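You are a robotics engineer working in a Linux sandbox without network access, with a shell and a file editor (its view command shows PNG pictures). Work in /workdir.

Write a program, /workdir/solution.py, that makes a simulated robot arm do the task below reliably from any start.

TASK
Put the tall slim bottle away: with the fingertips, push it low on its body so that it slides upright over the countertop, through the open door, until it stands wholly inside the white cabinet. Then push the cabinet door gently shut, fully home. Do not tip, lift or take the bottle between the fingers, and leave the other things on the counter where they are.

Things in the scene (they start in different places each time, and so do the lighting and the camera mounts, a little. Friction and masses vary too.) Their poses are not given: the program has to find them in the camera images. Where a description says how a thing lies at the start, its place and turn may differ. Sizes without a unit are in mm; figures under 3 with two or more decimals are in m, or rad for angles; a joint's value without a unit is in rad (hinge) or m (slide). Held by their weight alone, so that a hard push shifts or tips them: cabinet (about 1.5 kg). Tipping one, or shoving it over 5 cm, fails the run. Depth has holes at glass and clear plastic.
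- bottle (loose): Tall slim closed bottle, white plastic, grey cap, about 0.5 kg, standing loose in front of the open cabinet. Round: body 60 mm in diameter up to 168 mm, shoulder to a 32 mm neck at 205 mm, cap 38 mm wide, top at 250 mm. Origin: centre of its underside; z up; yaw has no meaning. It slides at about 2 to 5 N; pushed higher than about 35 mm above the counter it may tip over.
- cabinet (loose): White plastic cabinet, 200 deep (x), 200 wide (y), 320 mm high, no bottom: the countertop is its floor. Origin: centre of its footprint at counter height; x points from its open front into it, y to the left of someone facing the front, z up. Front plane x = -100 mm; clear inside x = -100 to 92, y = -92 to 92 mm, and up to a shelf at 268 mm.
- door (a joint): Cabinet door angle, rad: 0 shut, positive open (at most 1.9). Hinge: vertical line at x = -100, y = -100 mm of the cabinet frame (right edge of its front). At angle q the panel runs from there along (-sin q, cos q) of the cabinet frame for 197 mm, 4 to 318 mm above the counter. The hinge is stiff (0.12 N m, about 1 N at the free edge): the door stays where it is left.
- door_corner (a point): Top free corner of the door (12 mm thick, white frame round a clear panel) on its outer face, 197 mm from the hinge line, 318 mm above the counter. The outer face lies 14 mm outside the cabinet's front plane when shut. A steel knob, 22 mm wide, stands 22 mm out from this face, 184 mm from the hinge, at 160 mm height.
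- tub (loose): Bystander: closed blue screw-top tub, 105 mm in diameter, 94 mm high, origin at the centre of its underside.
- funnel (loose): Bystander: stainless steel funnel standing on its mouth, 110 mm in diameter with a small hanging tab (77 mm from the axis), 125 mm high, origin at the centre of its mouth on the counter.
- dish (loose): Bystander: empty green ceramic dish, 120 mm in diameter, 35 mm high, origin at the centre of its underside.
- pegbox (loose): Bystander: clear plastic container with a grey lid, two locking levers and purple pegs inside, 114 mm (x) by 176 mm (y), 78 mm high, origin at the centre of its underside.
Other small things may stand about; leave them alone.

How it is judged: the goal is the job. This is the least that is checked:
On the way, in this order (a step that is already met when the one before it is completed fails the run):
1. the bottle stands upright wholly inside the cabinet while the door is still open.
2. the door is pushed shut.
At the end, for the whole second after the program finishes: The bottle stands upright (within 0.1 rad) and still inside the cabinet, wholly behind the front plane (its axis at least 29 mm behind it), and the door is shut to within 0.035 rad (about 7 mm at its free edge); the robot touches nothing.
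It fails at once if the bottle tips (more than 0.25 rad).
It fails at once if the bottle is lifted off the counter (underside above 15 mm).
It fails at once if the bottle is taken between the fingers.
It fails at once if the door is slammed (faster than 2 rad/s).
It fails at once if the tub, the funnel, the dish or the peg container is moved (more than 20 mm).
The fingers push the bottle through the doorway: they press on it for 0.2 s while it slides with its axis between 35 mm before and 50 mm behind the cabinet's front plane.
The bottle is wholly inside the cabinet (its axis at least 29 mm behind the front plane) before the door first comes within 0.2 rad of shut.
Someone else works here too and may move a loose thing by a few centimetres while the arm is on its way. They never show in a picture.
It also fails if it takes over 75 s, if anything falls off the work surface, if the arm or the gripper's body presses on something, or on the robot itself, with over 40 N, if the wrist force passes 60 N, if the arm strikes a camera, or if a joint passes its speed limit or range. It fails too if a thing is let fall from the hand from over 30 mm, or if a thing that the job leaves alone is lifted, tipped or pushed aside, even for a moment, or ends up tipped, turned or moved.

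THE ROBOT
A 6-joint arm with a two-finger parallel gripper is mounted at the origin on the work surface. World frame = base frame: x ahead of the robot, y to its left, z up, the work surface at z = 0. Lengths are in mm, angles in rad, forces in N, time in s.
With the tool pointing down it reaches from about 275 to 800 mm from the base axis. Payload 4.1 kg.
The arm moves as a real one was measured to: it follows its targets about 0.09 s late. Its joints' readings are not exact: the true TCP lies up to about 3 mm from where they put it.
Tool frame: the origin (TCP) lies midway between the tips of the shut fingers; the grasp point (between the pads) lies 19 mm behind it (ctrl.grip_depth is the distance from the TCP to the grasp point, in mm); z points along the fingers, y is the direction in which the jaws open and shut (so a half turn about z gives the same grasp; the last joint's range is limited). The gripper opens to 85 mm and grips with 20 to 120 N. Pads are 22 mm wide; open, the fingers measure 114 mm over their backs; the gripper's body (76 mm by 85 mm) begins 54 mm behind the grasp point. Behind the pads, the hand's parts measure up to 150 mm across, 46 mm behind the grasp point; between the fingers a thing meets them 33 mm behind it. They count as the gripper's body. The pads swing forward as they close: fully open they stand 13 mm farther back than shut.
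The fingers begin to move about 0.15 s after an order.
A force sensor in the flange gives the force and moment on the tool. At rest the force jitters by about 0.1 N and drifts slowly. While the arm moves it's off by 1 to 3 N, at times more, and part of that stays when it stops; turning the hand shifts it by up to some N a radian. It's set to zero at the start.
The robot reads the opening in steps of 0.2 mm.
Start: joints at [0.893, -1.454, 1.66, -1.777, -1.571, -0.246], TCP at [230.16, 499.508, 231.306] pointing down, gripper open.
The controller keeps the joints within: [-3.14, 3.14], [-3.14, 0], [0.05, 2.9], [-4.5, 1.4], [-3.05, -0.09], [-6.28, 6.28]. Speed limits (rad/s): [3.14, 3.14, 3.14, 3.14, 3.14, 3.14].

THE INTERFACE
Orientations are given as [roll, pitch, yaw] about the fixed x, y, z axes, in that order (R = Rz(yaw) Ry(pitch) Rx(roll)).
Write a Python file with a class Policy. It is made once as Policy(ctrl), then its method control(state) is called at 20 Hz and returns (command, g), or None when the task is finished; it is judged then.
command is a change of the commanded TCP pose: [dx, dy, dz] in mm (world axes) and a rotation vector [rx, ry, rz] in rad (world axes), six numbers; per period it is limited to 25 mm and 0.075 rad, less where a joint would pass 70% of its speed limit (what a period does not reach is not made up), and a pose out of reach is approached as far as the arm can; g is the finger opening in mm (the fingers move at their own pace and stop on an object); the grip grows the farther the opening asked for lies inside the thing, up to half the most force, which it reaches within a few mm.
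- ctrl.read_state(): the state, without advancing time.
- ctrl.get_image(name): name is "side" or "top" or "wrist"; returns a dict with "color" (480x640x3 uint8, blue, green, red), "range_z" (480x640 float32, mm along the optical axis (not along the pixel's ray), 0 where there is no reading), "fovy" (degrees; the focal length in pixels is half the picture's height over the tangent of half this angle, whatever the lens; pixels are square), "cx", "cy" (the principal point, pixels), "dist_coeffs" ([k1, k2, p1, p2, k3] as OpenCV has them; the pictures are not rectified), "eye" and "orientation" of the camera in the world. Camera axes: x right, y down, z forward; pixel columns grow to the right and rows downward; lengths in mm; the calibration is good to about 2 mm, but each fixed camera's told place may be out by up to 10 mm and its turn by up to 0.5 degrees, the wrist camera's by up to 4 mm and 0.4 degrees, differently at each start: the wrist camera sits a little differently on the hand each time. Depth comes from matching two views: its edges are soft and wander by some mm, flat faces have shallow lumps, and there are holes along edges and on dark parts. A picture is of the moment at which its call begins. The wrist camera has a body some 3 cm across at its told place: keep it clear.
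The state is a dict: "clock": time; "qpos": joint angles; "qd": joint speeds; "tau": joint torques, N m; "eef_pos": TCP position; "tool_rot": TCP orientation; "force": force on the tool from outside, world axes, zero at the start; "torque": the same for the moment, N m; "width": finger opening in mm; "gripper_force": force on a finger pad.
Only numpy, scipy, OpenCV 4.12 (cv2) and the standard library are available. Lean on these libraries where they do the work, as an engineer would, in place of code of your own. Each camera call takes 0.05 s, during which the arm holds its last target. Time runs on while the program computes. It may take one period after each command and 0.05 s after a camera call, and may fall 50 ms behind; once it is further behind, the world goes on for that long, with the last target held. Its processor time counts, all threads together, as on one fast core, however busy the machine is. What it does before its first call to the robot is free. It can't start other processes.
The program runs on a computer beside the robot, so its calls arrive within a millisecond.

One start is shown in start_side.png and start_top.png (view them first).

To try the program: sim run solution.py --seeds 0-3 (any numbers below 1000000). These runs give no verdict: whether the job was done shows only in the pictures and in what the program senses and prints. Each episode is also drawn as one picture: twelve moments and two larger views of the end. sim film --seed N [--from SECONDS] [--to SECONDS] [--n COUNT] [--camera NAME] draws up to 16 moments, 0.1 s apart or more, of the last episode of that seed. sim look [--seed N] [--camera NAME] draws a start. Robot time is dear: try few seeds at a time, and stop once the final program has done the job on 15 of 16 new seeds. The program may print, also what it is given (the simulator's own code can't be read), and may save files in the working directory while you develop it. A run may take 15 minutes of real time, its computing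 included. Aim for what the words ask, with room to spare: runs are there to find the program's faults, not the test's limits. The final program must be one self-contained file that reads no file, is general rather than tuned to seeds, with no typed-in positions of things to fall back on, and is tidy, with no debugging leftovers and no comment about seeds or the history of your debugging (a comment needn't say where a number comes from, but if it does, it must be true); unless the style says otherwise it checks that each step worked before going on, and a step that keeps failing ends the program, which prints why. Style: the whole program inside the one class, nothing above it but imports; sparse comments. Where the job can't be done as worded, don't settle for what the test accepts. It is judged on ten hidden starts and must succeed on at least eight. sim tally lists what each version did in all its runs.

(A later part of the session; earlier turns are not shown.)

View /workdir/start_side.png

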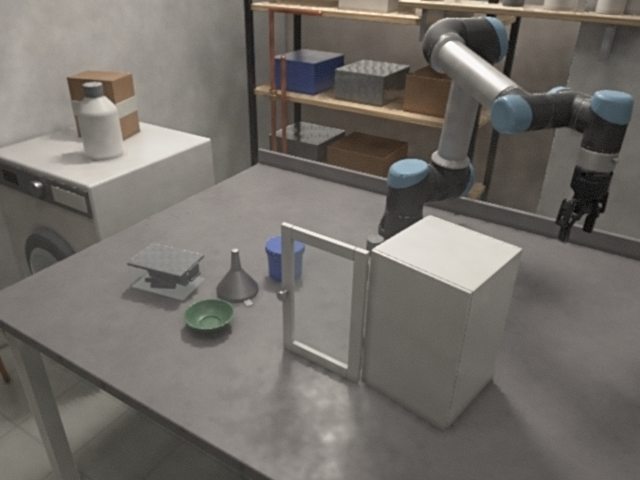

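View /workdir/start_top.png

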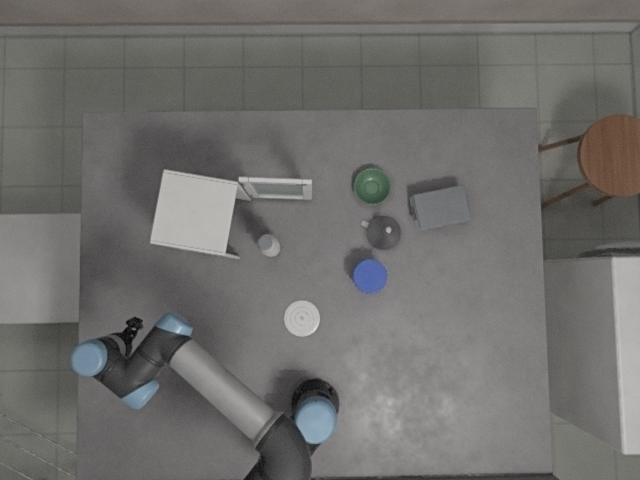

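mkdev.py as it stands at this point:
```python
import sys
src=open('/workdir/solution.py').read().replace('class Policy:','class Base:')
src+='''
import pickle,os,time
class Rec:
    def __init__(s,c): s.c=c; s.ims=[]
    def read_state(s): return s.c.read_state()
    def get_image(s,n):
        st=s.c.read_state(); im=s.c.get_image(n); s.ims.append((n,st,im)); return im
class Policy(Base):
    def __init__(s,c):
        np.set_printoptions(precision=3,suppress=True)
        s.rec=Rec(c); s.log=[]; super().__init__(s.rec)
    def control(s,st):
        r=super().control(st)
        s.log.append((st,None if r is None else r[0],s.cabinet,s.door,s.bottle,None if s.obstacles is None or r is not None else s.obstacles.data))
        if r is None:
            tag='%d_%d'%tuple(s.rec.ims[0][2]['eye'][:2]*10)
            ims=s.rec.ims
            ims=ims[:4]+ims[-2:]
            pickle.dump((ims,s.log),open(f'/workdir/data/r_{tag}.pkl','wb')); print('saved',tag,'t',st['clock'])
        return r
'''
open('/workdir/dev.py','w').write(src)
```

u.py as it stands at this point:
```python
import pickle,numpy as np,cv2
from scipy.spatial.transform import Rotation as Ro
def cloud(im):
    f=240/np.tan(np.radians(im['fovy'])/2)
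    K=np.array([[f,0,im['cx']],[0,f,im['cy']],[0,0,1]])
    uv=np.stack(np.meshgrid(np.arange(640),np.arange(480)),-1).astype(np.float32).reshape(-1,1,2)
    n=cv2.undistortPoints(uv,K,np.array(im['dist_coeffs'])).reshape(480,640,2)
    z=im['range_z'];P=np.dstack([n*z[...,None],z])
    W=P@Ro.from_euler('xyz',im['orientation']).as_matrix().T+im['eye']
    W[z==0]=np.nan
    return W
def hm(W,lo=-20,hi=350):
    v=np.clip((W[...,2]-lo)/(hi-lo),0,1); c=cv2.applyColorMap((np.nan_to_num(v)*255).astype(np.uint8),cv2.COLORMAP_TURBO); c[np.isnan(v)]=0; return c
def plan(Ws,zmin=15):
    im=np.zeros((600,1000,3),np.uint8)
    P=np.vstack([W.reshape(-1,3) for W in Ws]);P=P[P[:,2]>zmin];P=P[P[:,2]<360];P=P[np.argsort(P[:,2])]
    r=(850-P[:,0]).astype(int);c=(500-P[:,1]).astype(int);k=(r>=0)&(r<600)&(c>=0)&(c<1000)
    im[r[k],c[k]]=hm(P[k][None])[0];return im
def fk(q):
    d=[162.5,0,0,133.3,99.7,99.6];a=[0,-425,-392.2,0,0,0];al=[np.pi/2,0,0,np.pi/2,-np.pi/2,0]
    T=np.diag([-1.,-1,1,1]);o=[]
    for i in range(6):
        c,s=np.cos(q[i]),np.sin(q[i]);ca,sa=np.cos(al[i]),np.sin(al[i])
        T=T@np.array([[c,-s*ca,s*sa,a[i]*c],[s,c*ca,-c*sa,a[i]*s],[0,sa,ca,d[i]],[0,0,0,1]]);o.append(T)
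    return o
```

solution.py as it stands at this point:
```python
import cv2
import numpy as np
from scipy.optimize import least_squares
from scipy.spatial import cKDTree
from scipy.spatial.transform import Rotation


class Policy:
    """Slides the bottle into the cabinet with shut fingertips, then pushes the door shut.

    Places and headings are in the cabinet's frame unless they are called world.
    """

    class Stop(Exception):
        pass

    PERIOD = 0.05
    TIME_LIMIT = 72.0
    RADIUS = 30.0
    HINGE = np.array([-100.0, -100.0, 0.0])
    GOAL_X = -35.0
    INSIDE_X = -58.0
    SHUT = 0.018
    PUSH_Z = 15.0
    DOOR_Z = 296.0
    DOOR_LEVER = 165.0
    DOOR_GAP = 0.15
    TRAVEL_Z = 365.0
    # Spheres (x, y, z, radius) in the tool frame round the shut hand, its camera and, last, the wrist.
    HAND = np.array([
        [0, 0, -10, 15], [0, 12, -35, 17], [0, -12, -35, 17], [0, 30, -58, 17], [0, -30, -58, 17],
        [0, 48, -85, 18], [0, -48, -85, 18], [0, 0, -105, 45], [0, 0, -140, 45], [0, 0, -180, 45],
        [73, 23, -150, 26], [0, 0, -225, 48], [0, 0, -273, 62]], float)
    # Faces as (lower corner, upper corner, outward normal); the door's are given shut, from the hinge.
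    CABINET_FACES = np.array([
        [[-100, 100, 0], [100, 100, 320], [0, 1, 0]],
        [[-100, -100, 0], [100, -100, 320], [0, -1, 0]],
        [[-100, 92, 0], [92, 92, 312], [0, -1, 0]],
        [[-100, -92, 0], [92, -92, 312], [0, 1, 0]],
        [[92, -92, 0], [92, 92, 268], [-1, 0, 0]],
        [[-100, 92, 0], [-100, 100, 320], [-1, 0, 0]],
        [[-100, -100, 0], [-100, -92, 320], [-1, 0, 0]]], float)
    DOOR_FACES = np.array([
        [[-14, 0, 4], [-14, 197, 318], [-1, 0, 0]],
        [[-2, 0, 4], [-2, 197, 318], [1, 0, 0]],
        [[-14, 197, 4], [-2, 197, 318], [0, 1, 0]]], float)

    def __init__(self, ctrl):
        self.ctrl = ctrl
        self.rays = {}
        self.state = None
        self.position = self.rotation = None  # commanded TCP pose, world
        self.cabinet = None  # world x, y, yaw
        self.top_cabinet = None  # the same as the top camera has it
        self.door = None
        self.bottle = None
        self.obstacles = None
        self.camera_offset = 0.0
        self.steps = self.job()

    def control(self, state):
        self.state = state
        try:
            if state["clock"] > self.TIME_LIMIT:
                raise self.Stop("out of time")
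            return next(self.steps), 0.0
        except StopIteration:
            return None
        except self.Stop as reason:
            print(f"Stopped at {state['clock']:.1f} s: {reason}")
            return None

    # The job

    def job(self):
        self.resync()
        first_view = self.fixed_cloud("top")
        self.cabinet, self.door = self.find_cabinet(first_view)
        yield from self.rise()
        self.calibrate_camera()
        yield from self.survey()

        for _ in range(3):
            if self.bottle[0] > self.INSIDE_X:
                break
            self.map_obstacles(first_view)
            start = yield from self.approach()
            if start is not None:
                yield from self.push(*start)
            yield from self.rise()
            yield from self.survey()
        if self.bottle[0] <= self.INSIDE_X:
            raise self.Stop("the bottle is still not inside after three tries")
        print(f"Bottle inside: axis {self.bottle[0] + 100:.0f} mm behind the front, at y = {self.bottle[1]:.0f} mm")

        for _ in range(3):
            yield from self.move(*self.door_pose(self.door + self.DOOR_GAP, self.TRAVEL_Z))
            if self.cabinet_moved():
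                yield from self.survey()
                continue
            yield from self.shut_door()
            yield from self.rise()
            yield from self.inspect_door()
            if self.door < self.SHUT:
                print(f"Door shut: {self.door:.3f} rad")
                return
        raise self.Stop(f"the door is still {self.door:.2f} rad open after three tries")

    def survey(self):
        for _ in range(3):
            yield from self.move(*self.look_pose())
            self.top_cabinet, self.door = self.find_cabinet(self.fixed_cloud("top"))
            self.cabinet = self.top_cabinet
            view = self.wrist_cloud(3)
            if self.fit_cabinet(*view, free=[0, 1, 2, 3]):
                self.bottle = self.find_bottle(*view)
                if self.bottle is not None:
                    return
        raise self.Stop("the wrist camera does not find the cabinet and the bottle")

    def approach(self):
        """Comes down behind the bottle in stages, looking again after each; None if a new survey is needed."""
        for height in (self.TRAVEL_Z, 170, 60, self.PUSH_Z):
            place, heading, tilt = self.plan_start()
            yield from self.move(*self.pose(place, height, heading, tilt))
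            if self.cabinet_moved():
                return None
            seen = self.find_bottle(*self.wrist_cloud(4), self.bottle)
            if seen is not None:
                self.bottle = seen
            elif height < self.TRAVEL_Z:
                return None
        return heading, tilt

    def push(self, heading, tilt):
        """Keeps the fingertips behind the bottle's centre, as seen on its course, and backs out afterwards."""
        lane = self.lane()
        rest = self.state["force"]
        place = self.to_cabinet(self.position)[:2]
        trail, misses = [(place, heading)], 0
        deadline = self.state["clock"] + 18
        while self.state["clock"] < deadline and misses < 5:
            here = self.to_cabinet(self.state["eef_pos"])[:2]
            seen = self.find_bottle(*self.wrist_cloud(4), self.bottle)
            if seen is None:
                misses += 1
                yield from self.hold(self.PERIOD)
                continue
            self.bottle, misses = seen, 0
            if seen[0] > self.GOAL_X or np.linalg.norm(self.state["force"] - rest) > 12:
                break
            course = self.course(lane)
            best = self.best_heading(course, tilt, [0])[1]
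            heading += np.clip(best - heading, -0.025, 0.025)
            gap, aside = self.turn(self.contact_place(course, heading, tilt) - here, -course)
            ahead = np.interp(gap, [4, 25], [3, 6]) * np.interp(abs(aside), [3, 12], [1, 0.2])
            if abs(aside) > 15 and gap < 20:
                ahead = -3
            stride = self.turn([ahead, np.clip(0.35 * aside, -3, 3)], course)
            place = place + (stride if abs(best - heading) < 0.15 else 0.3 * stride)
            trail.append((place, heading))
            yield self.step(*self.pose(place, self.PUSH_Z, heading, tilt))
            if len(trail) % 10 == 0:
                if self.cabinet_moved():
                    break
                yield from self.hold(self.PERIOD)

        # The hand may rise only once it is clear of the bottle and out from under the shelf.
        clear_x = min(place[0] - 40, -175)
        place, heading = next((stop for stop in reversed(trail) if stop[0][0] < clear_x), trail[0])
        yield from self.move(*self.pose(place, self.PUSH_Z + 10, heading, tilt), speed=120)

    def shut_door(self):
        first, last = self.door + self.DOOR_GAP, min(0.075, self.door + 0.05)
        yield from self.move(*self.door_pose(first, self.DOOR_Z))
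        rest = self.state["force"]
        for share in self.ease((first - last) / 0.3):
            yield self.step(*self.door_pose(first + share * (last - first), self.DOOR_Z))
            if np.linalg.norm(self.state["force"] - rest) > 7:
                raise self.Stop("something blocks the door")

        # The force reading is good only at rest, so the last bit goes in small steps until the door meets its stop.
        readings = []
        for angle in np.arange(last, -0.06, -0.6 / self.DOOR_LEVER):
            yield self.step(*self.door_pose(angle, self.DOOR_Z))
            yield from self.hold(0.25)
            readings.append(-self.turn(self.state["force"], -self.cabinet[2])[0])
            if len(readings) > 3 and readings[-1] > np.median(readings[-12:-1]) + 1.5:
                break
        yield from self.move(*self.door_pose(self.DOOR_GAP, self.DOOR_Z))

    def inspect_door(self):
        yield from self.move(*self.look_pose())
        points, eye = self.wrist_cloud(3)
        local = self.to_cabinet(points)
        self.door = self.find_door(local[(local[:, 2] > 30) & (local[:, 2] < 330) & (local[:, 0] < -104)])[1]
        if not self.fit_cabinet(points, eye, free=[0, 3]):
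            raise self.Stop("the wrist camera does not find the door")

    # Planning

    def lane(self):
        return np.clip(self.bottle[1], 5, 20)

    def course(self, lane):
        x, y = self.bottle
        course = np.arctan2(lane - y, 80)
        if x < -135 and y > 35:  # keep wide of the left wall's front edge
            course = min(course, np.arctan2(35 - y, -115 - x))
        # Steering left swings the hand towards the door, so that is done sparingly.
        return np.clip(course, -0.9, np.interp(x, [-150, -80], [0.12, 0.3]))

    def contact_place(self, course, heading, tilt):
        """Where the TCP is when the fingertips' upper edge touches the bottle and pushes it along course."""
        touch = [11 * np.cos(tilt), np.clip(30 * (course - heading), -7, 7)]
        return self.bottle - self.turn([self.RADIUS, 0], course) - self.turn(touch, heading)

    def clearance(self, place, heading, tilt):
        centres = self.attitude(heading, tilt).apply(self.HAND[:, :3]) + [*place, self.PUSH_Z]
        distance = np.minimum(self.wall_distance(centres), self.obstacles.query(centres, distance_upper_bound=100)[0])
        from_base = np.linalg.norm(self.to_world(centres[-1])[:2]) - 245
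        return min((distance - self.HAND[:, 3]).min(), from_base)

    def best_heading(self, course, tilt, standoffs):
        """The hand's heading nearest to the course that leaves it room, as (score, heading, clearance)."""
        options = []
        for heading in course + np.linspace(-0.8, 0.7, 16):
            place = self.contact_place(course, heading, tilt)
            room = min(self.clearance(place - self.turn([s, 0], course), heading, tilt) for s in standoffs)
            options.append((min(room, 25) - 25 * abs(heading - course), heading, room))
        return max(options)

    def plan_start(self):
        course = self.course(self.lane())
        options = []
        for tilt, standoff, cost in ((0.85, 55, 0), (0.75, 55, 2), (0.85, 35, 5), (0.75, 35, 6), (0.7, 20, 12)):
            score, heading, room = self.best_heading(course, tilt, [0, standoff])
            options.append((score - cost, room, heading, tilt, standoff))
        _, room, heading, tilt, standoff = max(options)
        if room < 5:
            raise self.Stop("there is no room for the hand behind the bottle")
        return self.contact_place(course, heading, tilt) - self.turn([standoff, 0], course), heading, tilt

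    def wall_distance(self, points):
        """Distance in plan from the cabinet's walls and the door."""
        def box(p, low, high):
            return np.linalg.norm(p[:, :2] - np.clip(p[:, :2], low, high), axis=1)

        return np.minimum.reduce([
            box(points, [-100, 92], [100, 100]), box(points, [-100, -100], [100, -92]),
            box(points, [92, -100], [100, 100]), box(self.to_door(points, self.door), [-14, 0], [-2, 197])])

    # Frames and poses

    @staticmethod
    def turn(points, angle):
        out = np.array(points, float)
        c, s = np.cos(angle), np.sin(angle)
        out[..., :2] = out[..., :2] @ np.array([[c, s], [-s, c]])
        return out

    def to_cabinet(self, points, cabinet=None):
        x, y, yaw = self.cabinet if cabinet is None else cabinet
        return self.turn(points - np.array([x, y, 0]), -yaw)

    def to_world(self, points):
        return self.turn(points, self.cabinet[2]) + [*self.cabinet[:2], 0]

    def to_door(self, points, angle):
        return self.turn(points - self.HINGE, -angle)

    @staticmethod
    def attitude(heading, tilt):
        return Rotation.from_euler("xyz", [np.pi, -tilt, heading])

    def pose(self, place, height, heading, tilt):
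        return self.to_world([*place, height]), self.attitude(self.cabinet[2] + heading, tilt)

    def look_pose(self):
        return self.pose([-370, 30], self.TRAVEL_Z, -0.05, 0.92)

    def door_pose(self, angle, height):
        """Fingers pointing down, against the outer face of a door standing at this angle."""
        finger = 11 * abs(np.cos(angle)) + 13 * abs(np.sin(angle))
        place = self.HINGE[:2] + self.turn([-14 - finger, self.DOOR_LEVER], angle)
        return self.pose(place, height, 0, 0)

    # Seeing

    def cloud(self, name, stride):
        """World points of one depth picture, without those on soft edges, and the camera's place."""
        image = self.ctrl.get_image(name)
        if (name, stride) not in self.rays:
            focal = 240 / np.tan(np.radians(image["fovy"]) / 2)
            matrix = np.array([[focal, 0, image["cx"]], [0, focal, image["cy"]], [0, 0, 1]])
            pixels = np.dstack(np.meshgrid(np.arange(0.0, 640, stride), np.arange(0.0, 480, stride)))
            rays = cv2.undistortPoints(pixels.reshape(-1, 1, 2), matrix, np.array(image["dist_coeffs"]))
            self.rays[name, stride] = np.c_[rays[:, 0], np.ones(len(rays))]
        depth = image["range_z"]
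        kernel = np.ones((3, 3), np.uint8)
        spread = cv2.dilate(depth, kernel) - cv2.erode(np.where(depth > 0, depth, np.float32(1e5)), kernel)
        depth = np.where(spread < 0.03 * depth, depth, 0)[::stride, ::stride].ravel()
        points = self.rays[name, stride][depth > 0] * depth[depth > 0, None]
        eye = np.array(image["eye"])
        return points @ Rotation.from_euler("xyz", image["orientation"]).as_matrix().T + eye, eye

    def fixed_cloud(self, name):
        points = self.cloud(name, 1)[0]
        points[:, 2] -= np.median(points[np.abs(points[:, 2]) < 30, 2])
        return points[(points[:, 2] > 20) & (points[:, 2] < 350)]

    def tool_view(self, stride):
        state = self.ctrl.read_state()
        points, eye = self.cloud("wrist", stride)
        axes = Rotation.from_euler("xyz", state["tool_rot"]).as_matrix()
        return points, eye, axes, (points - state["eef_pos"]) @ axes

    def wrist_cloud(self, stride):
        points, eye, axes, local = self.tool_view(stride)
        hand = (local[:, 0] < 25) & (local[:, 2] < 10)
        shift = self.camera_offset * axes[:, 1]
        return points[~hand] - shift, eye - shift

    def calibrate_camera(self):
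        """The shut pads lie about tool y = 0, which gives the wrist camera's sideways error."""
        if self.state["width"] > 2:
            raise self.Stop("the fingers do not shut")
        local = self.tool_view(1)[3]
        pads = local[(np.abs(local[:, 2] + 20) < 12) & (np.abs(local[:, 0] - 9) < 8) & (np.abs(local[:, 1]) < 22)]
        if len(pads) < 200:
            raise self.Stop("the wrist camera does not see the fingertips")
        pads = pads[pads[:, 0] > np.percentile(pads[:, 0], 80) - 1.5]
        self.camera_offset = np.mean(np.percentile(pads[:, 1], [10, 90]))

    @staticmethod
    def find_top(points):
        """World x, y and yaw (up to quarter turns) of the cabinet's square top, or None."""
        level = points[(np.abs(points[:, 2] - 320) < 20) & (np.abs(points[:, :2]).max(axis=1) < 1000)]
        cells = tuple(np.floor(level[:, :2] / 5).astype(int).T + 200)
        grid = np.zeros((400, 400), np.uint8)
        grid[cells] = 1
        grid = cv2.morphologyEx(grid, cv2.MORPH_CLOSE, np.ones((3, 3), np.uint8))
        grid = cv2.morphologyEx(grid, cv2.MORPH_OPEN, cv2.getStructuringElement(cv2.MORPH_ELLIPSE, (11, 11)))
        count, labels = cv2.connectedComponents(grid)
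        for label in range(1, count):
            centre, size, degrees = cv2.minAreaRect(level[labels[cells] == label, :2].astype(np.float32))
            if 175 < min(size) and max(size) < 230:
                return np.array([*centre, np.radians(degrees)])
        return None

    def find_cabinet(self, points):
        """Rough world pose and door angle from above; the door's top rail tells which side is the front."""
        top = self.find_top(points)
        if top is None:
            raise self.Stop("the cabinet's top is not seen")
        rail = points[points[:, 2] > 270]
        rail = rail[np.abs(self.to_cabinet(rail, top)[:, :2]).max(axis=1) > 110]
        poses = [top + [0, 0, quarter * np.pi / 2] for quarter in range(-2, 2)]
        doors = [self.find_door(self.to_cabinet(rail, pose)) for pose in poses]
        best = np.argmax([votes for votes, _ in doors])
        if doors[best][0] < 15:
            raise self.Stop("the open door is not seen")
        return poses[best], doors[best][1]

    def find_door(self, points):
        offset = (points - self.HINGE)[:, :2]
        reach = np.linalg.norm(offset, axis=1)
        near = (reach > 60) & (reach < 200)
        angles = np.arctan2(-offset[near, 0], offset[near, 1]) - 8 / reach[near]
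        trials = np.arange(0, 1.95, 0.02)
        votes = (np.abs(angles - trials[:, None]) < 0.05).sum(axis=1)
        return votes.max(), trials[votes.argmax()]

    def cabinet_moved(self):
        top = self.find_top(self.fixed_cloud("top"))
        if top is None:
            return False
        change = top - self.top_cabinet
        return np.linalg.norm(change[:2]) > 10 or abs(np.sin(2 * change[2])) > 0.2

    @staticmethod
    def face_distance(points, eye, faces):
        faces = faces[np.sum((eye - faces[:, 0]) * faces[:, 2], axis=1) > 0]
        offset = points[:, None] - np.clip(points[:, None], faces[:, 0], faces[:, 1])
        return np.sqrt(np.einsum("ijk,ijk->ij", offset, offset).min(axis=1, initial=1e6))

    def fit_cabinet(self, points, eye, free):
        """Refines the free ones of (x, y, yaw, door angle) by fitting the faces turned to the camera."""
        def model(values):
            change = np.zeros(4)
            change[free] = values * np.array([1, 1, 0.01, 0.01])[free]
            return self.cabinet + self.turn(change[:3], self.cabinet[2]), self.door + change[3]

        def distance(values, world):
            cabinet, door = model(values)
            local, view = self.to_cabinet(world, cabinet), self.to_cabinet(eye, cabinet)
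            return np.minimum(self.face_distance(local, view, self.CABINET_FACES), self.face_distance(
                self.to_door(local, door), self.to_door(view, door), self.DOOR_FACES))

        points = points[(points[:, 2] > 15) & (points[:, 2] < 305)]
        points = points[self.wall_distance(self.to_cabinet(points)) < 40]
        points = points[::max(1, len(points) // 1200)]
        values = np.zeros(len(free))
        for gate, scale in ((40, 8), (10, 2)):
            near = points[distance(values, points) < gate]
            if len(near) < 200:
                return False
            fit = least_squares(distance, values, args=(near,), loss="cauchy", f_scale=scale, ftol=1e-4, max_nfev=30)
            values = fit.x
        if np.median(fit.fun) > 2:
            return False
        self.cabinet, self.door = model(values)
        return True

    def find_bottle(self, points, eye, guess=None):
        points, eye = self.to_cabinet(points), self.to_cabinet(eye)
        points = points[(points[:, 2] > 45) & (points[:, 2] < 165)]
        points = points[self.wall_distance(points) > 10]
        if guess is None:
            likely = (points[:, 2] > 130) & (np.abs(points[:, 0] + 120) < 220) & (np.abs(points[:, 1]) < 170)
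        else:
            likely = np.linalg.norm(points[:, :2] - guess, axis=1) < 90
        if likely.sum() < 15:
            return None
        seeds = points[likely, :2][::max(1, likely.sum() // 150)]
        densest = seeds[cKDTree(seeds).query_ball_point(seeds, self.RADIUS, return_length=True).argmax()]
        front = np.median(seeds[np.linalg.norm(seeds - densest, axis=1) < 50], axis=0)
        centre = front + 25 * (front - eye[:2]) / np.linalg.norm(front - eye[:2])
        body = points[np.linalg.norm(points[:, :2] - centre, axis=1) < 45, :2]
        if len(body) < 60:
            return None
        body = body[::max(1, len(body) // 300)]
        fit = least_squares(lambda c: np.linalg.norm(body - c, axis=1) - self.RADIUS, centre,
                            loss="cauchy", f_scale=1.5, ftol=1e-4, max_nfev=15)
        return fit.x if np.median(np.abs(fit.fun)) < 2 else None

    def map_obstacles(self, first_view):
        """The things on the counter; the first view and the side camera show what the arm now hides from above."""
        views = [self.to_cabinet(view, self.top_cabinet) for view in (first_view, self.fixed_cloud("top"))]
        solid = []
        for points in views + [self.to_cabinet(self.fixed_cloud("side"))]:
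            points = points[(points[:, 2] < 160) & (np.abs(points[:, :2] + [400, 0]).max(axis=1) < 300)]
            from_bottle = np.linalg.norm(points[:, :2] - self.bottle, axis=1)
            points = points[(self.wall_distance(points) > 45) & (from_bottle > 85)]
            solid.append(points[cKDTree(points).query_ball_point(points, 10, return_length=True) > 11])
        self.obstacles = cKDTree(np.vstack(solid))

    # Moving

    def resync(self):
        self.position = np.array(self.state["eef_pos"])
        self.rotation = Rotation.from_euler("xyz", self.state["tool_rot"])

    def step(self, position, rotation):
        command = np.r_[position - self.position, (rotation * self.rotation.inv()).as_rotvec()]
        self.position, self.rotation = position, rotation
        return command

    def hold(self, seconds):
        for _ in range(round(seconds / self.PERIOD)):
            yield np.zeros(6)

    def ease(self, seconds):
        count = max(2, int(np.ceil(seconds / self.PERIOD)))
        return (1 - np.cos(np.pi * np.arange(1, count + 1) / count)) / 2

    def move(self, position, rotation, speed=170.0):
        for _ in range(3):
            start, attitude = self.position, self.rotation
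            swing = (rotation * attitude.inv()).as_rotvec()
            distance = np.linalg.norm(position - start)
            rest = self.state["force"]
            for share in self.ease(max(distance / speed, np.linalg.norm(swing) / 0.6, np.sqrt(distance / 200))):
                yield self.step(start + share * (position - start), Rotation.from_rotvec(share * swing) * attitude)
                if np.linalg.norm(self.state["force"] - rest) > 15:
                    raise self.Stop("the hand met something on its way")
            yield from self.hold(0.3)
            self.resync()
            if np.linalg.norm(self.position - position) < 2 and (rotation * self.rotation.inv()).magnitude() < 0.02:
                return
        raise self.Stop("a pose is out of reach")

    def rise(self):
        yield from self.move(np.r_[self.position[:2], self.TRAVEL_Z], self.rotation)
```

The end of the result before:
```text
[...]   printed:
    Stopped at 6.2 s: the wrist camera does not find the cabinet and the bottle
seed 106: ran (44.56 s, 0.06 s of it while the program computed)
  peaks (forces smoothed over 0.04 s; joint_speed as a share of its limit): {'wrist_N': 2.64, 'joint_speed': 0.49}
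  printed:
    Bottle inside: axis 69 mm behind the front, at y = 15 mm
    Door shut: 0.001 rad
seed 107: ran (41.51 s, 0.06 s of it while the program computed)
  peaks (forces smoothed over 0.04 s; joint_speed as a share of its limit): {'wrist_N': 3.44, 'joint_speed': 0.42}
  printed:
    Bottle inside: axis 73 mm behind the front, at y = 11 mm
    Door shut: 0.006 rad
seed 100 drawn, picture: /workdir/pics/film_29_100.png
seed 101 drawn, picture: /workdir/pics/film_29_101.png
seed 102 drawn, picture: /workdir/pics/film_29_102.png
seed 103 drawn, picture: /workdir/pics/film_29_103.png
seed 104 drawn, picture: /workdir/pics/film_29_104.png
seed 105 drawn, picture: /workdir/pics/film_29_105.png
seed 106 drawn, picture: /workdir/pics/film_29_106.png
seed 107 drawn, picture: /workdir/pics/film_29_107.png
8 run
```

```bash
cd /workdir; python3 mkdev.py; sim run dev.py --seeds 105; ls data; cat > off.py <<'E'
from u import *
import sys,glob,solution
np.set_printoptions(precision=3,suppress=True)
ims,log=pickle.load(open(sys.argv[1],'rb'))
class C:
    def read_state(s): return s.cur[1]
    def get_image(s,n): assert n==s.cur[0]; return s.cur[2]
c=C();p=solution.Policy(c)
print([i[0] for i in ims])
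c.cur=ims[2];p.cabinet,p.door=p.find_cabinet(p.fixed_cloud('top'));print(p.cabinet,p.door)
c.cur=ims[3];v=p.wrist_cloud(3);print(p.fit_cabinet(*v,free=[0,1,2,3]),p.cabinet,p.door,p.find_bottle(*v))
cv2.imwrite('m.png',np.hstack([ims[2][2]['color'],ims[3][2]['color'],hm(cloud(ims[3][2]))]))
E
python3 off.py $(ls -t data/r_* | head -1)
```

View /workdir/m.png

```text
seed 105: ran (7.65 s)
  peaks (forces smoothed over 0.04 s; joint_speed as a share of its limit): {'wrist_N': 1.07, 'joint_speed': 0.34}
  printed:
    Stopped at 6.2 s: the wrist camera does not find the cabinet and the bottle
    saved 3789_33 t 6.25
seed 105 drawn, picture: /workdir/pics/film_30_105.png
1 run
c0.pkl
c1.pkl
c2.pkl
c3.pkl
c4.pkl
c5.pkl
r_3649_-153.pkl
r_3789_33.pkl
['top', 'wrist', 'top', 'wrist', 'top', 'wrist']
[619.093 358.98    1.41 ] 1.54
True [607.919 344.759   1.418] 1.5854922872944033 None
```

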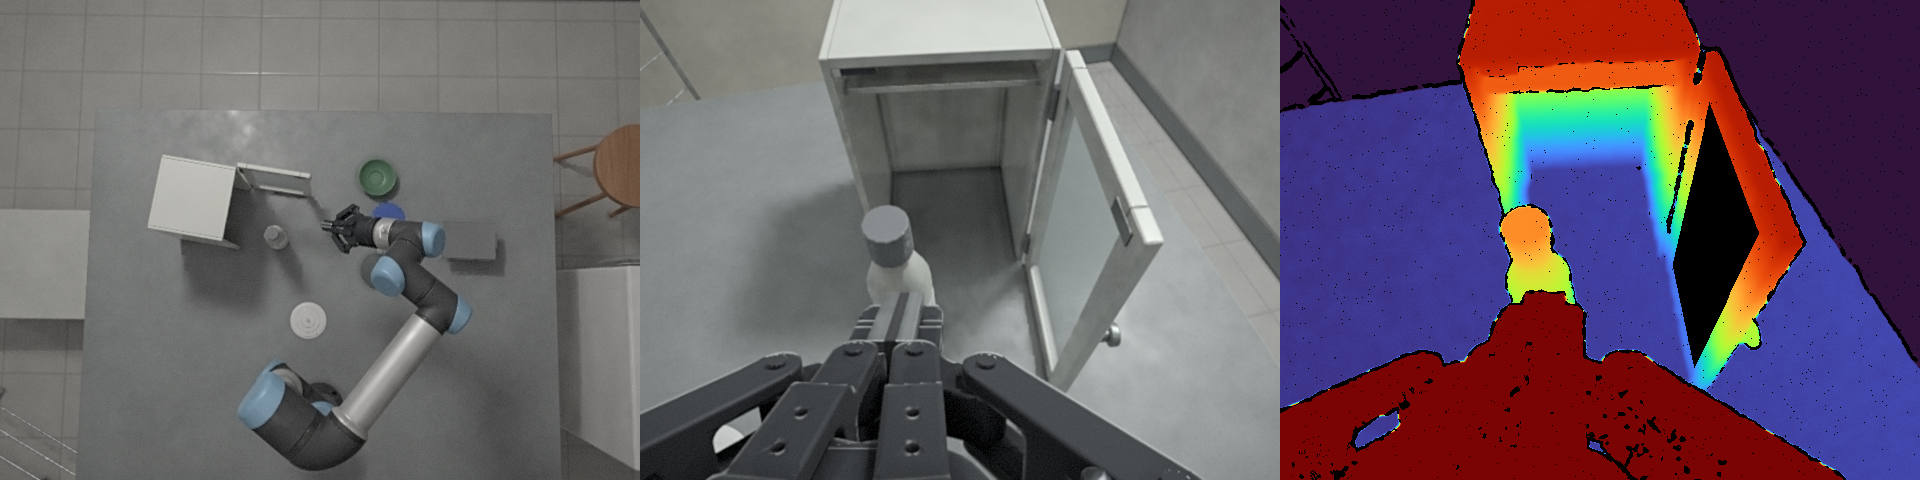

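```bash
cd /workdir; python3 - <<'E'
s=open('solution.py').read()
def rep(a,b):
    global s
    assert s.count(a)==1,a
    s=s.replace(a,b)
rep('''        for _ in range(3):
            yield from self.move(*self.look_pose())
''','''        for y in (30, -30, 80):
            yield from self.move(*self.look_pose(y))
''')
rep('''                self.bottle = self.find_bottle(*view)
''','''                self.bottle = self.find_bottle(*view)
                if self.bottle is None:
                    self.bottle = self.find_cap(view[0])
''')
rep('''    def look_pose(self):
        return self.pose([-370, 30],''','''    def look_pose(self, y=30):
        return self.pose([-370, y],''')
rep('''    def map_obstacles(''','''    def find_cap(self, points):
        """The bottle's place from its top, for when the fingers hide its body."""
        points = self.to_cabinet(points[np.abs(points[:, 2] - 250) < 8])
        ahead = (np.abs(points[:, 0] + 225) < 115) & (np.abs(points[:, 1]) < 170)
        cap = points[ahead & (self.wall_distance(points) > 20), :2]
        if len(cap) < 40:
            return None
        centre = np.median(cap, axis=0)
        return centre if np.mean(np.linalg.norm(cap - centre, axis=1) < 25) > 0.8 else None

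    def map_obstacles(''')
open('solution.py','w').write(s)
E
echo "print('cap',p.find_cap(v[0]))" >> off.py; for f in data/r_*; do python3 off.py $f; done; sim run solution.py --seeds 105
```

```text
['top', 'wrist', 'top', 'wrist', 'top', 'wrist']
[587.566 354.025   1.31 ] 1.6
True [588.79  354.536   1.343] 1.5625699168280904 [-177.529   -4.726]
cap [-184.588   -3.344]
['top', 'wrist', 'top', 'wrist', 'top', 'wrist']
[619.093 358.98    1.41 ] 1.54
True [607.919 344.759   1.418] 1.5854922872944033 None
cap [-224.021   50.191]
seed 105: ran (43.01 s, 0.06 s of it while the program computed)
  peaks (forces smoothed over 0.04 s; joint_speed as a share of its limit): {'wrist_N': 3.1, 'joint_speed': 0.34}
  printed:
    Bottle inside: axis 71 mm behind the front, at y = 11 mm
    Door shut: 0.001 rad
seed 105 drawn, picture: /workdir/pics/film_31_105.png
1 run
```

```bash
cd /workdir; sim run solution.py --seeds 200-207 | grep -v drawn
```

```text
seed 200: ran (41.95 s)
  peaks (forces smoothed over 0.04 s; joint_speed as a share of its limit): {'wrist_N': 3.43, 'joint_speed': 0.4}
  printed:
    Bottle inside: axis 67 mm behind the front, at y = 30 mm
    Door shut: 0.001 rad
seed 201: ran (41.35 s)
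  peaks (forces smoothed over 0.04 s; joint_speed as a share of its limit): {'wrist_N': 2.71, 'joint_speed': 0.5}
  printed:
    Bottle inside: axis 68 mm behind the front, at y = 23 mm
    Door shut: 0.000 rad
seed 202: ran (41.65 s)
  peaks (forces smoothed over 0.04 s; joint_speed as a share of its limit): {'wrist_N': 3.22, 'joint_speed': 0.43}
  printed:
    Bottle inside: axis 70 mm behind the front, at y = 12 mm
    Door shut: 0.002 rad
seed 203: ran (39.1 s)
  peaks (forces smoothed over 0.04 s; joint_speed as a share of its limit): {'wrist_N': 3.79, 'joint_speed': 0.46}
  printed:
    Bottle inside: axis 68 mm behind the front, at y = 13 mm
    Door shut: 0.004 rad
seed 204: ran (43.8 s)
  peaks (forces smoothed over 0.04 s; joint_speed as a share of its limit): {'wrist_N': 3.21, 'joint_speed': 0.5}
  printed:
    Bottle inside: axis 68 mm behind the front, at y = 6 mm
    Door shut: -0.002 rad
seed 205: ran (41.75 s)
  peaks (forces smoothed over 0.04 s; joint_speed as a share of its limit): {'wrist_N': 3.23, 'joint_speed': 0.49}
  printed:
    Bottle inside: axis 69 mm behind the front, at y = 28 mm
    Door shut: 0.003 rad
seed 206: ran (42.15 s)
  peaks (forces smoothed over 0.04 s; joint_speed as a share of its limit): {'wrist_N': 3.41, 'joint_speed': 0.47}
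  printed:
    Bottle inside: axis 71 mm behind the front, at y = 15 mm
    Door shut: -0.000 rad
seed 207: ran (41.35 s)
  peaks (forces smoothed over 0.04 s; joint_speed as a share of its limit): {'wrist_N': 2.9, 'joint_speed': 0.49}
  printed:
    Bottle inside: axis 68 mm behind the front, at y = 30 mm
    Door shut: 0.001 rad
8 run
```

```bash
cd /workdir; sim run solution.py --seeds 208-215 | grep -v drawn; python3 -c "
import cv2,glob,numpy as np
o=[cv2.resize(cv2.imread(sorted(glob.glob(f'pics/film_*_{s}.png'))[-1])[675:],(640,240),interpolation=cv2.INTER_AREA) for s in range(200,216)]
o+= [o[0]*0]*2
cv2.imwrite('m.png',np.vstack([np.hstack(o[i*3:i*3+3]) for i in range(6)]))"; sim film --seed 203 --from 10 --to 36 --n 16 --camera top; sim tally
```

View /workdir/m.png

```text
seed 208: ran (43.97 s, 0.07 s of it while the program computed)
  peaks (forces smoothed over 0.04 s; joint_speed as a share of its limit): {'wrist_N': 3.22, 'joint_speed': 0.46}
  printed:
    Bottle inside: axis 67 mm behind the front, at y = 29 mm
    Door shut: -0.001 rad
seed 209: ran (41.8 s)
  peaks (forces smoothed over 0.04 s; joint_speed as a share of its limit): {'wrist_N': 3.89, 'joint_speed': 0.62}
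  printed:
    Bottle inside: axis 71 mm behind the front, at y = 15 mm
    Door shut: 0.001 rad
seed 210: ran (42.75 s)
  peaks (forces smoothed over 0.04 s; joint_speed as a share of its limit): {'wrist_N': 3.73, 'joint_speed': 0.43}
  printed:
    Bottle inside: axis 71 mm behind the front, at y = 17 mm
    Door shut: 0.002 rad
seed 211: ran (39.85 s, 0.05 s of it while the program computed)
  peaks (forces smoothed over 0.04 s; joint_speed as a share of its limit): {'wrist_N': 3.35, 'joint_speed': 0.46}
  printed:
    Bottle inside: axis 70 mm behind the front, at y = 14 mm
    Door shut: 0.004 rad
seed 212: ran (45.4 s)
  peaks (forces smoothed over 0.04 s; joint_speed as a share of its limit): {'wrist_N': 2.66, 'joint_speed': 0.38}
  printed:
    Bottle inside: axis 68 mm behind the front, at y = 20 mm
    Door shut: 0.001 rad
seed 213: ran (41.85 s)
  peaks (forces smoothed over 0.04 s; joint_speed as a share of its limit): {'wrist_N': 3.61, 'joint_speed': 0.5}
  printed:
    Bottle inside: axis 68 mm behind the front, at y = 25 mm
    Door shut: 0.003 rad
seed 214: ran (41.45 s)
  peaks (forces smoothed over 0.04 s; joint_speed as a share of its limit): {'wrist_N': 3.4, 'joint_speed': 0.58}
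  printed:
    Bottle inside: axis 68 mm behind the front, at y = 31 mm
    Door shut: 0.001 rad
seed 215: ran (42.75 s)
  peaks (forces smoothed over 0.04 s; joint_speed as a share of its limit): {'wrist_N': 2.65, 'joint_speed': 0.39}
  printed:
    Bottle inside: axis 69 mm behind the front, at y = 23 mm
    Door shut: 0.004 rad
8 run
picture: /workdir/pics/part_1_203.png
version 1, cap.py: 6 runs, on seeds 0-5; peak wrist force 0 N, highest fall 0 mm, largest shift of a thing to be left alone 0 mm
version 2, dev.py: 2 runs, on seeds 0-1; peak wrist force 2 N, highest fall 0 mm, largest shift of a thing to be left alone 0 mm
version 3, dev.py: 2 runs, on seeds 0-1; peak wrist force 3 N, highest fall 0 mm, largest shift of a thing to be left alone 0 mm
version 4, dev.py: 6 runs, on seeds 2-7; peak wrist force 4 N, highest fall 0 mm, largest shift of a thing to be left alone 0 mm
version 5, st1.py: 2 runs, on seeds 1,7; peak wrist force 3 N, highest fall 0 mm, largest shift of a thing to be left alone 0 mm
version 6, st2.py: 2 runs, on seeds 2-3; peak wrist force 4 N, highest fall 0 mm, largest shift of a thing to be left alone 0 mm
version 7, st1.py: 1 runs, on seeds 7; peak wrist force 4 N, highest fall 0 mm, largest shift of a thing to be left alone 0 mm
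version 8, solution.py: 8 runs, on seeds 100-107; peak wrist force 4 N, highest fall 0 mm, largest shift of a thing to be left alone 0 mm
version 9, dev.py: 1 runs, on seeds 105; peak wrist force 1 N, highest fall 0 mm, largest shift of a thing to be left alone 0 mm
version 10, solution.py as it stands: 17 runs, on seeds 105,200-215; peak wrist force 4 N, highest fall 0 mm, largest shift of a thing to be left alone 0 mm
```

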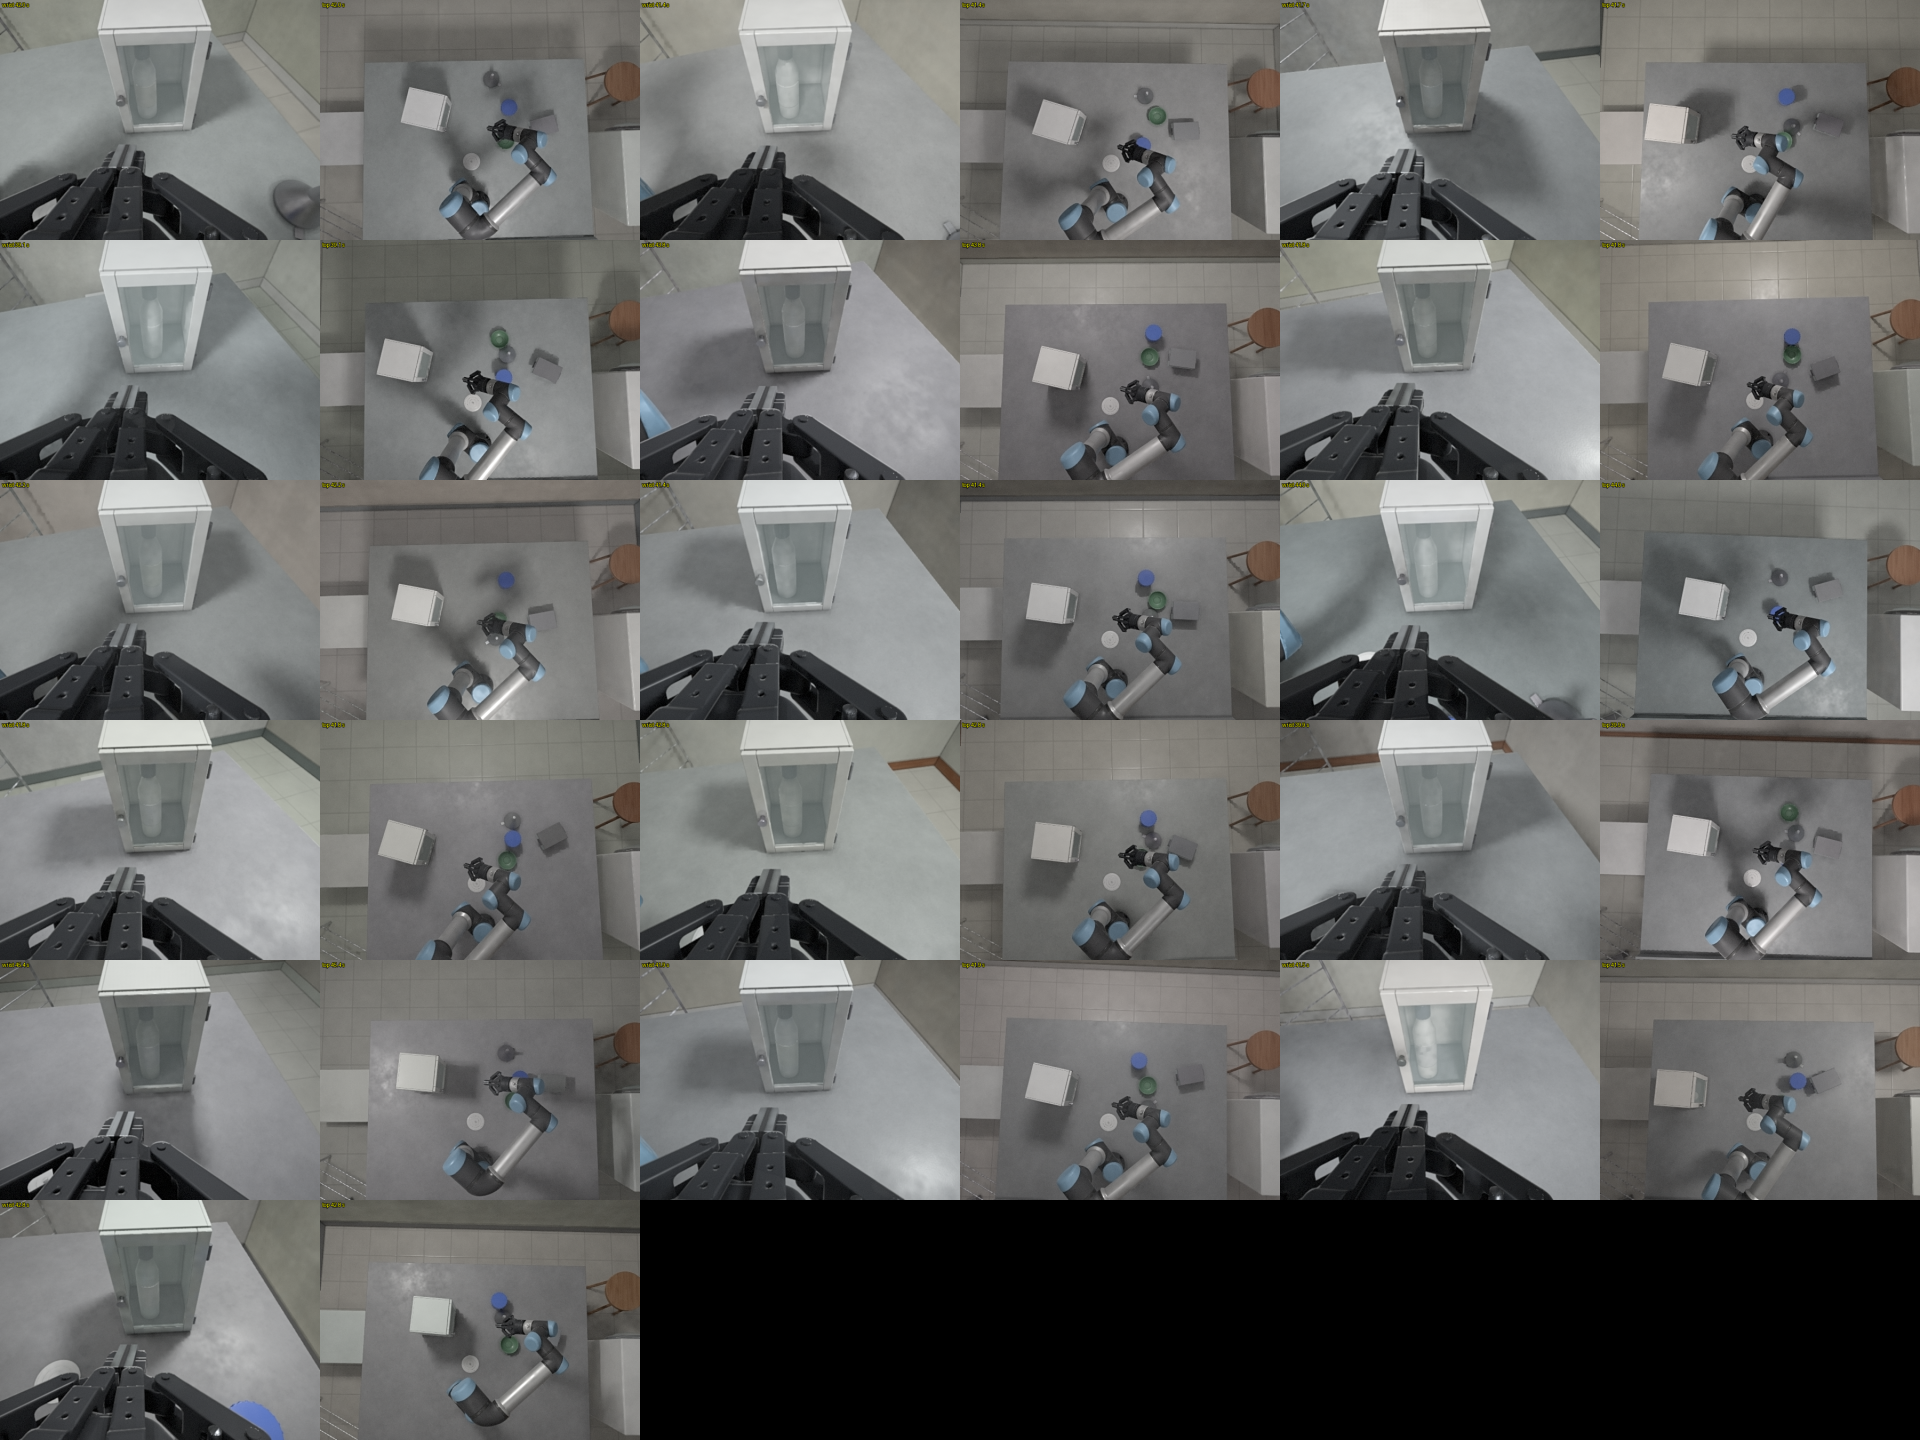

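```bash
cd /workdir; rm -rf st1.* st2.py dev.py cap.py an.py off.py mkdev.py u.py data m.png m2.png __pycache__; sed -n 1,205p solution.py; grep -n "#" solution.py | tail -12; ls
```

```text
import cv2
import numpy as np
from scipy.optimize import least_squares
from scipy.spatial import cKDTree
from scipy.spatial.transform import Rotation


class Policy:
    """Slides the bottle into the cabinet with shut fingertips, then pushes the door shut.

    Places and headings are in the cabinet's frame unless they are called world.
    """

    class Stop(Exception):
        pass

    PERIOD = 0.05
    TIME_LIMIT = 72.0
    RADIUS = 30.0
    HINGE = np.array([-100.0, -100.0, 0.0])
    GOAL_X = -35.0
    INSIDE_X = -58.0
    SHUT = 0.018
    PUSH_Z = 15.0
    DOOR_Z = 296.0
    DOOR_LEVER = 165.0
    DOOR_GAP = 0.15
    TRAVEL_Z = 365.0
    # Spheres (x, y, z, radius) in the tool frame round the shut hand, its camera and, last, the wrist.
    HAND = np.array([
        [0, 0, -10, 15], [0, 12, -35, 17], [0, -12, -35, 17], [0, 30, -58, 17], [0, -30, -58, 17],
        [0, 48, -85, 18], [0, -48, -85, 18], [0, 0, -105, 45], [0, 0, -140, 45], [0, 0, -180, 45],
        [73, 23, -150, 26], [0, 0, -225, 48], [0, 0, -273, 62]], float)
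    # Faces as (lower corner, upper corner, outward normal); the door's are given shut, from the hinge.
    CABINET_FACES = np.array([
        [[-100, 100, 0], [100, 100, 320], [0, 1, 0]],
        [[-100, -100, 0], [100, -100, 320], [0, -1, 0]],
        [[-100, 92, 0], [92, 92, 312], [0, -1, 0]],
        [[-100, -92, 0], [92, -92, 312], [0, 1, 0]],
        [[92, -92, 0], [92, 92, 268], [-1, 0, 0]],
        [[-100, 92, 0], [-100, 100, 320], [-1, 0, 0]],
        [[-100, -100, 0], [-100, -92, 320], [-1, 0, 0]]], float)
    DOOR_FACES = np.array([
        [[-14, 0, 4], [-14, 197, 318], [-1, 0, 0]],
        [[-2, 0, 4], [-2, 197, 318], [1, 0, 0]],
        [[-14, 197, 4], [-2, 197, 318], [0, 1, 0]]], float)

    def __init__(self, ctrl):
        self.ctrl = ctrl
        self.rays = {}
        self.state = None
        self.position = self.rotation = None  # commanded TCP pose, world
        self.cabinet = None  # world x, y, yaw
        self.top_cabinet = None  # the same as the top camera has it
        self.door = None
        self.bottle = None
        self.obstacles = None
        self.camera_offset = 0.0
        self.steps = self.job()

    def control(self, state):
        self.state = state
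        try:
            if state["clock"] > self.TIME_LIMIT:
                raise self.Stop("out of time")
            return next(self.steps), 0.0
        except StopIteration:
            return None
        except self.Stop as reason:
            print(f"Stopped at {state['clock']:.1f} s: {reason}")
            return None

    # The job

    def job(self):
        self.resync()
        first_view = self.fixed_cloud("top")
        self.cabinet, self.door = self.find_cabinet(first_view)
        yield from self.rise()
        self.calibrate_camera()
        yield from self.survey()

        for _ in range(3):
            if self.bottle[0] > self.INSIDE_X:
                break
            self.map_obstacles(first_view)
            start = yield from self.approach()
            if start is not None:
                yield from self.push(*start)
            yield from self.rise()
            yield from self.survey()
        if self.bottle[0] <= self.INSIDE_X:
            raise self.Stop("the bottle is still not inside after three tries")
        print(f"Bottle inside: axis {self.bottle[0] + 100:.0f} mm behind the front, at y = {self.bottle[1]:.0f} mm")

        for _ in range(3):
            yield from self.move(*self.door_pose(self.door + self.DOOR_GAP, self.TRAVEL_Z))
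            if self.cabinet_moved():
                yield from self.survey()
                continue
            yield from self.shut_door()
            yield from self.rise()
            yield from self.inspect_door()
            if self.door < self.SHUT:
                print(f"Door shut: {self.door:.3f} rad")
                return
        raise self.Stop(f"the door is still {self.door:.2f} rad open after three tries")

    def survey(self):
        for y in (30, -30, 80):
            yield from self.move(*self.look_pose(y))
            self.top_cabinet, self.door = self.find_cabinet(self.fixed_cloud("top"))
            self.cabinet = self.top_cabinet
            view = self.wrist_cloud(3)
            if self.fit_cabinet(*view, free=[0, 1, 2, 3]):
                self.bottle = self.find_bottle(*view)
                if self.bottle is None:
                    self.bottle = self.find_cap(view[0])
                if self.bottle is not None:
                    return
        raise self.Stop("the wrist camera does not find the cabinet and the bottle")

    def approach(self):
        """Comes down behind the bottle in stages, looking again after each; None if a new survey is needed."""
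        for height in (self.TRAVEL_Z, 170, 60, self.PUSH_Z):
            place, heading, tilt = self.plan_start()
            yield from self.move(*self.pose(place, height, heading, tilt))
            if self.cabinet_moved():
                return None
            seen = self.find_bottle(*self.wrist_cloud(4), self.bottle)
            if seen is not None:
                self.bottle = seen
            elif height < self.TRAVEL_Z:
                return None
        return heading, tilt

    def push(self, heading, tilt):
        """Keeps the fingertips behind the bottle's centre, as seen on its course, and backs out afterwards."""
        lane = self.lane()
        rest = self.state["force"]
        place = self.to_cabinet(self.position)[:2]
        trail, misses = [(place, heading)], 0
        deadline = self.state["clock"] + 18
        while self.state["clock"] < deadline and misses < 5:
            here = self.to_cabinet(self.state["eef_pos"])[:2]
            seen = self.find_bottle(*self.wrist_cloud(4), self.bottle)
            if seen is None:
                misses += 1
                yield from self.hold(self.PERIOD)
                continue
            self.bottle, misses = seen, 0
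            if seen[0] > self.GOAL_X or np.linalg.norm(self.state["force"] - rest) > 12:
                break
            course = self.course(lane)
            best = self.best_heading(course, tilt, [0])[1]
            heading += np.clip(best - heading, -0.025, 0.025)
            gap, aside = self.turn(self.contact_place(course, heading, tilt) - here, -course)
            ahead = np.interp(gap, [4, 25], [3, 6]) * np.interp(abs(aside), [3, 12], [1, 0.2])
            if abs(aside) > 15 and gap < 20:
                ahead = -3
            stride = self.turn([ahead, np.clip(0.35 * aside, -3, 3)], course)
            place = place + (stride if abs(best - heading) < 0.15 else 0.3 * stride)
            trail.append((place, heading))
            yield self.step(*self.pose(place, self.PUSH_Z, heading, tilt))
            if len(trail) % 10 == 0:
                if self.cabinet_moved():
                    break
                yield from self.hold(self.PERIOD)

        # The hand may rise only once it is clear of the bottle and out from under the shelf.
        clear_x = min(place[0] - 40, -175)
        place, heading = next((stop for stop in reversed(trail) if stop[0][0] < clear_x), trail[0])
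        yield from self.move(*self.pose(place, self.PUSH_Z + 10, heading, tilt), speed=120)

    def shut_door(self):
        first, last = self.door + self.DOOR_GAP, min(0.075, self.door + 0.05)
        yield from self.move(*self.door_pose(first, self.DOOR_Z))
        rest = self.state["force"]
        for share in self.ease((first - last) / 0.3):
            yield self.step(*self.door_pose(first + share * (last - first), self.DOOR_Z))
            if np.linalg.norm(self.state["force"] - rest) > 7:
                raise self.Stop("something blocks the door")

        # The force reading is good only at rest, so the last bit goes in small steps until the door meets its stop.
        readings = []
        for angle in np.arange(last, -0.06, -0.6 / self.DOOR_LEVER):
            yield self.step(*self.door_pose(angle, self.DOOR_Z))
            yield from self.hold(0.25)
            readings.append(-self.turn(self.state["force"], -self.cabinet[2])[0])
            if len(readings) > 3 and readings[-1] > np.median(readings[-12:-1]) + 1.5:
                break
        yield from self.move(*self.door_pose(self.DOOR_GAP, self.DOOR_Z))

    def inspect_door(self):
        yield from self.move(*self.look_pose())
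        points, eye = self.wrist_cloud(3)
        local = self.to_cabinet(points)
        self.door = self.find_door(local[(local[:, 2] > 30) & (local[:, 2] < 330) & (local[:, 0] < -104)])[1]
        if not self.fit_cabinet(points, eye, free=[0, 3]):
            raise self.Stop("the wrist camera does not find the door")

    # Planning

    def lane(self):
        return np.clip(self.bottle[1], 5, 20)
52:        self.position = self.rotation = None  # commanded TCP pose, world
53:        self.cabinet = None  # world x, y, yaw
54:        self.top_cabinet = None  # the same as the top camera has it
73:    # The job
170:        # The hand may rise only once it is clear of the bottle and out from under the shelf.
184:        # The force reading is good only at rest, so the last bit goes in small steps until the door meets its stop.
202:    # Planning
210:        if x < -135 and y > 35:  # keep wide of the left wall's front edge
212:        # Steering left swings the hand towards the door, so that is done sparingly.
255:    # Frames and poses
290:    # Seeing
460:    # Moving
pics
solution.py
start_side.png
start_top.png
```

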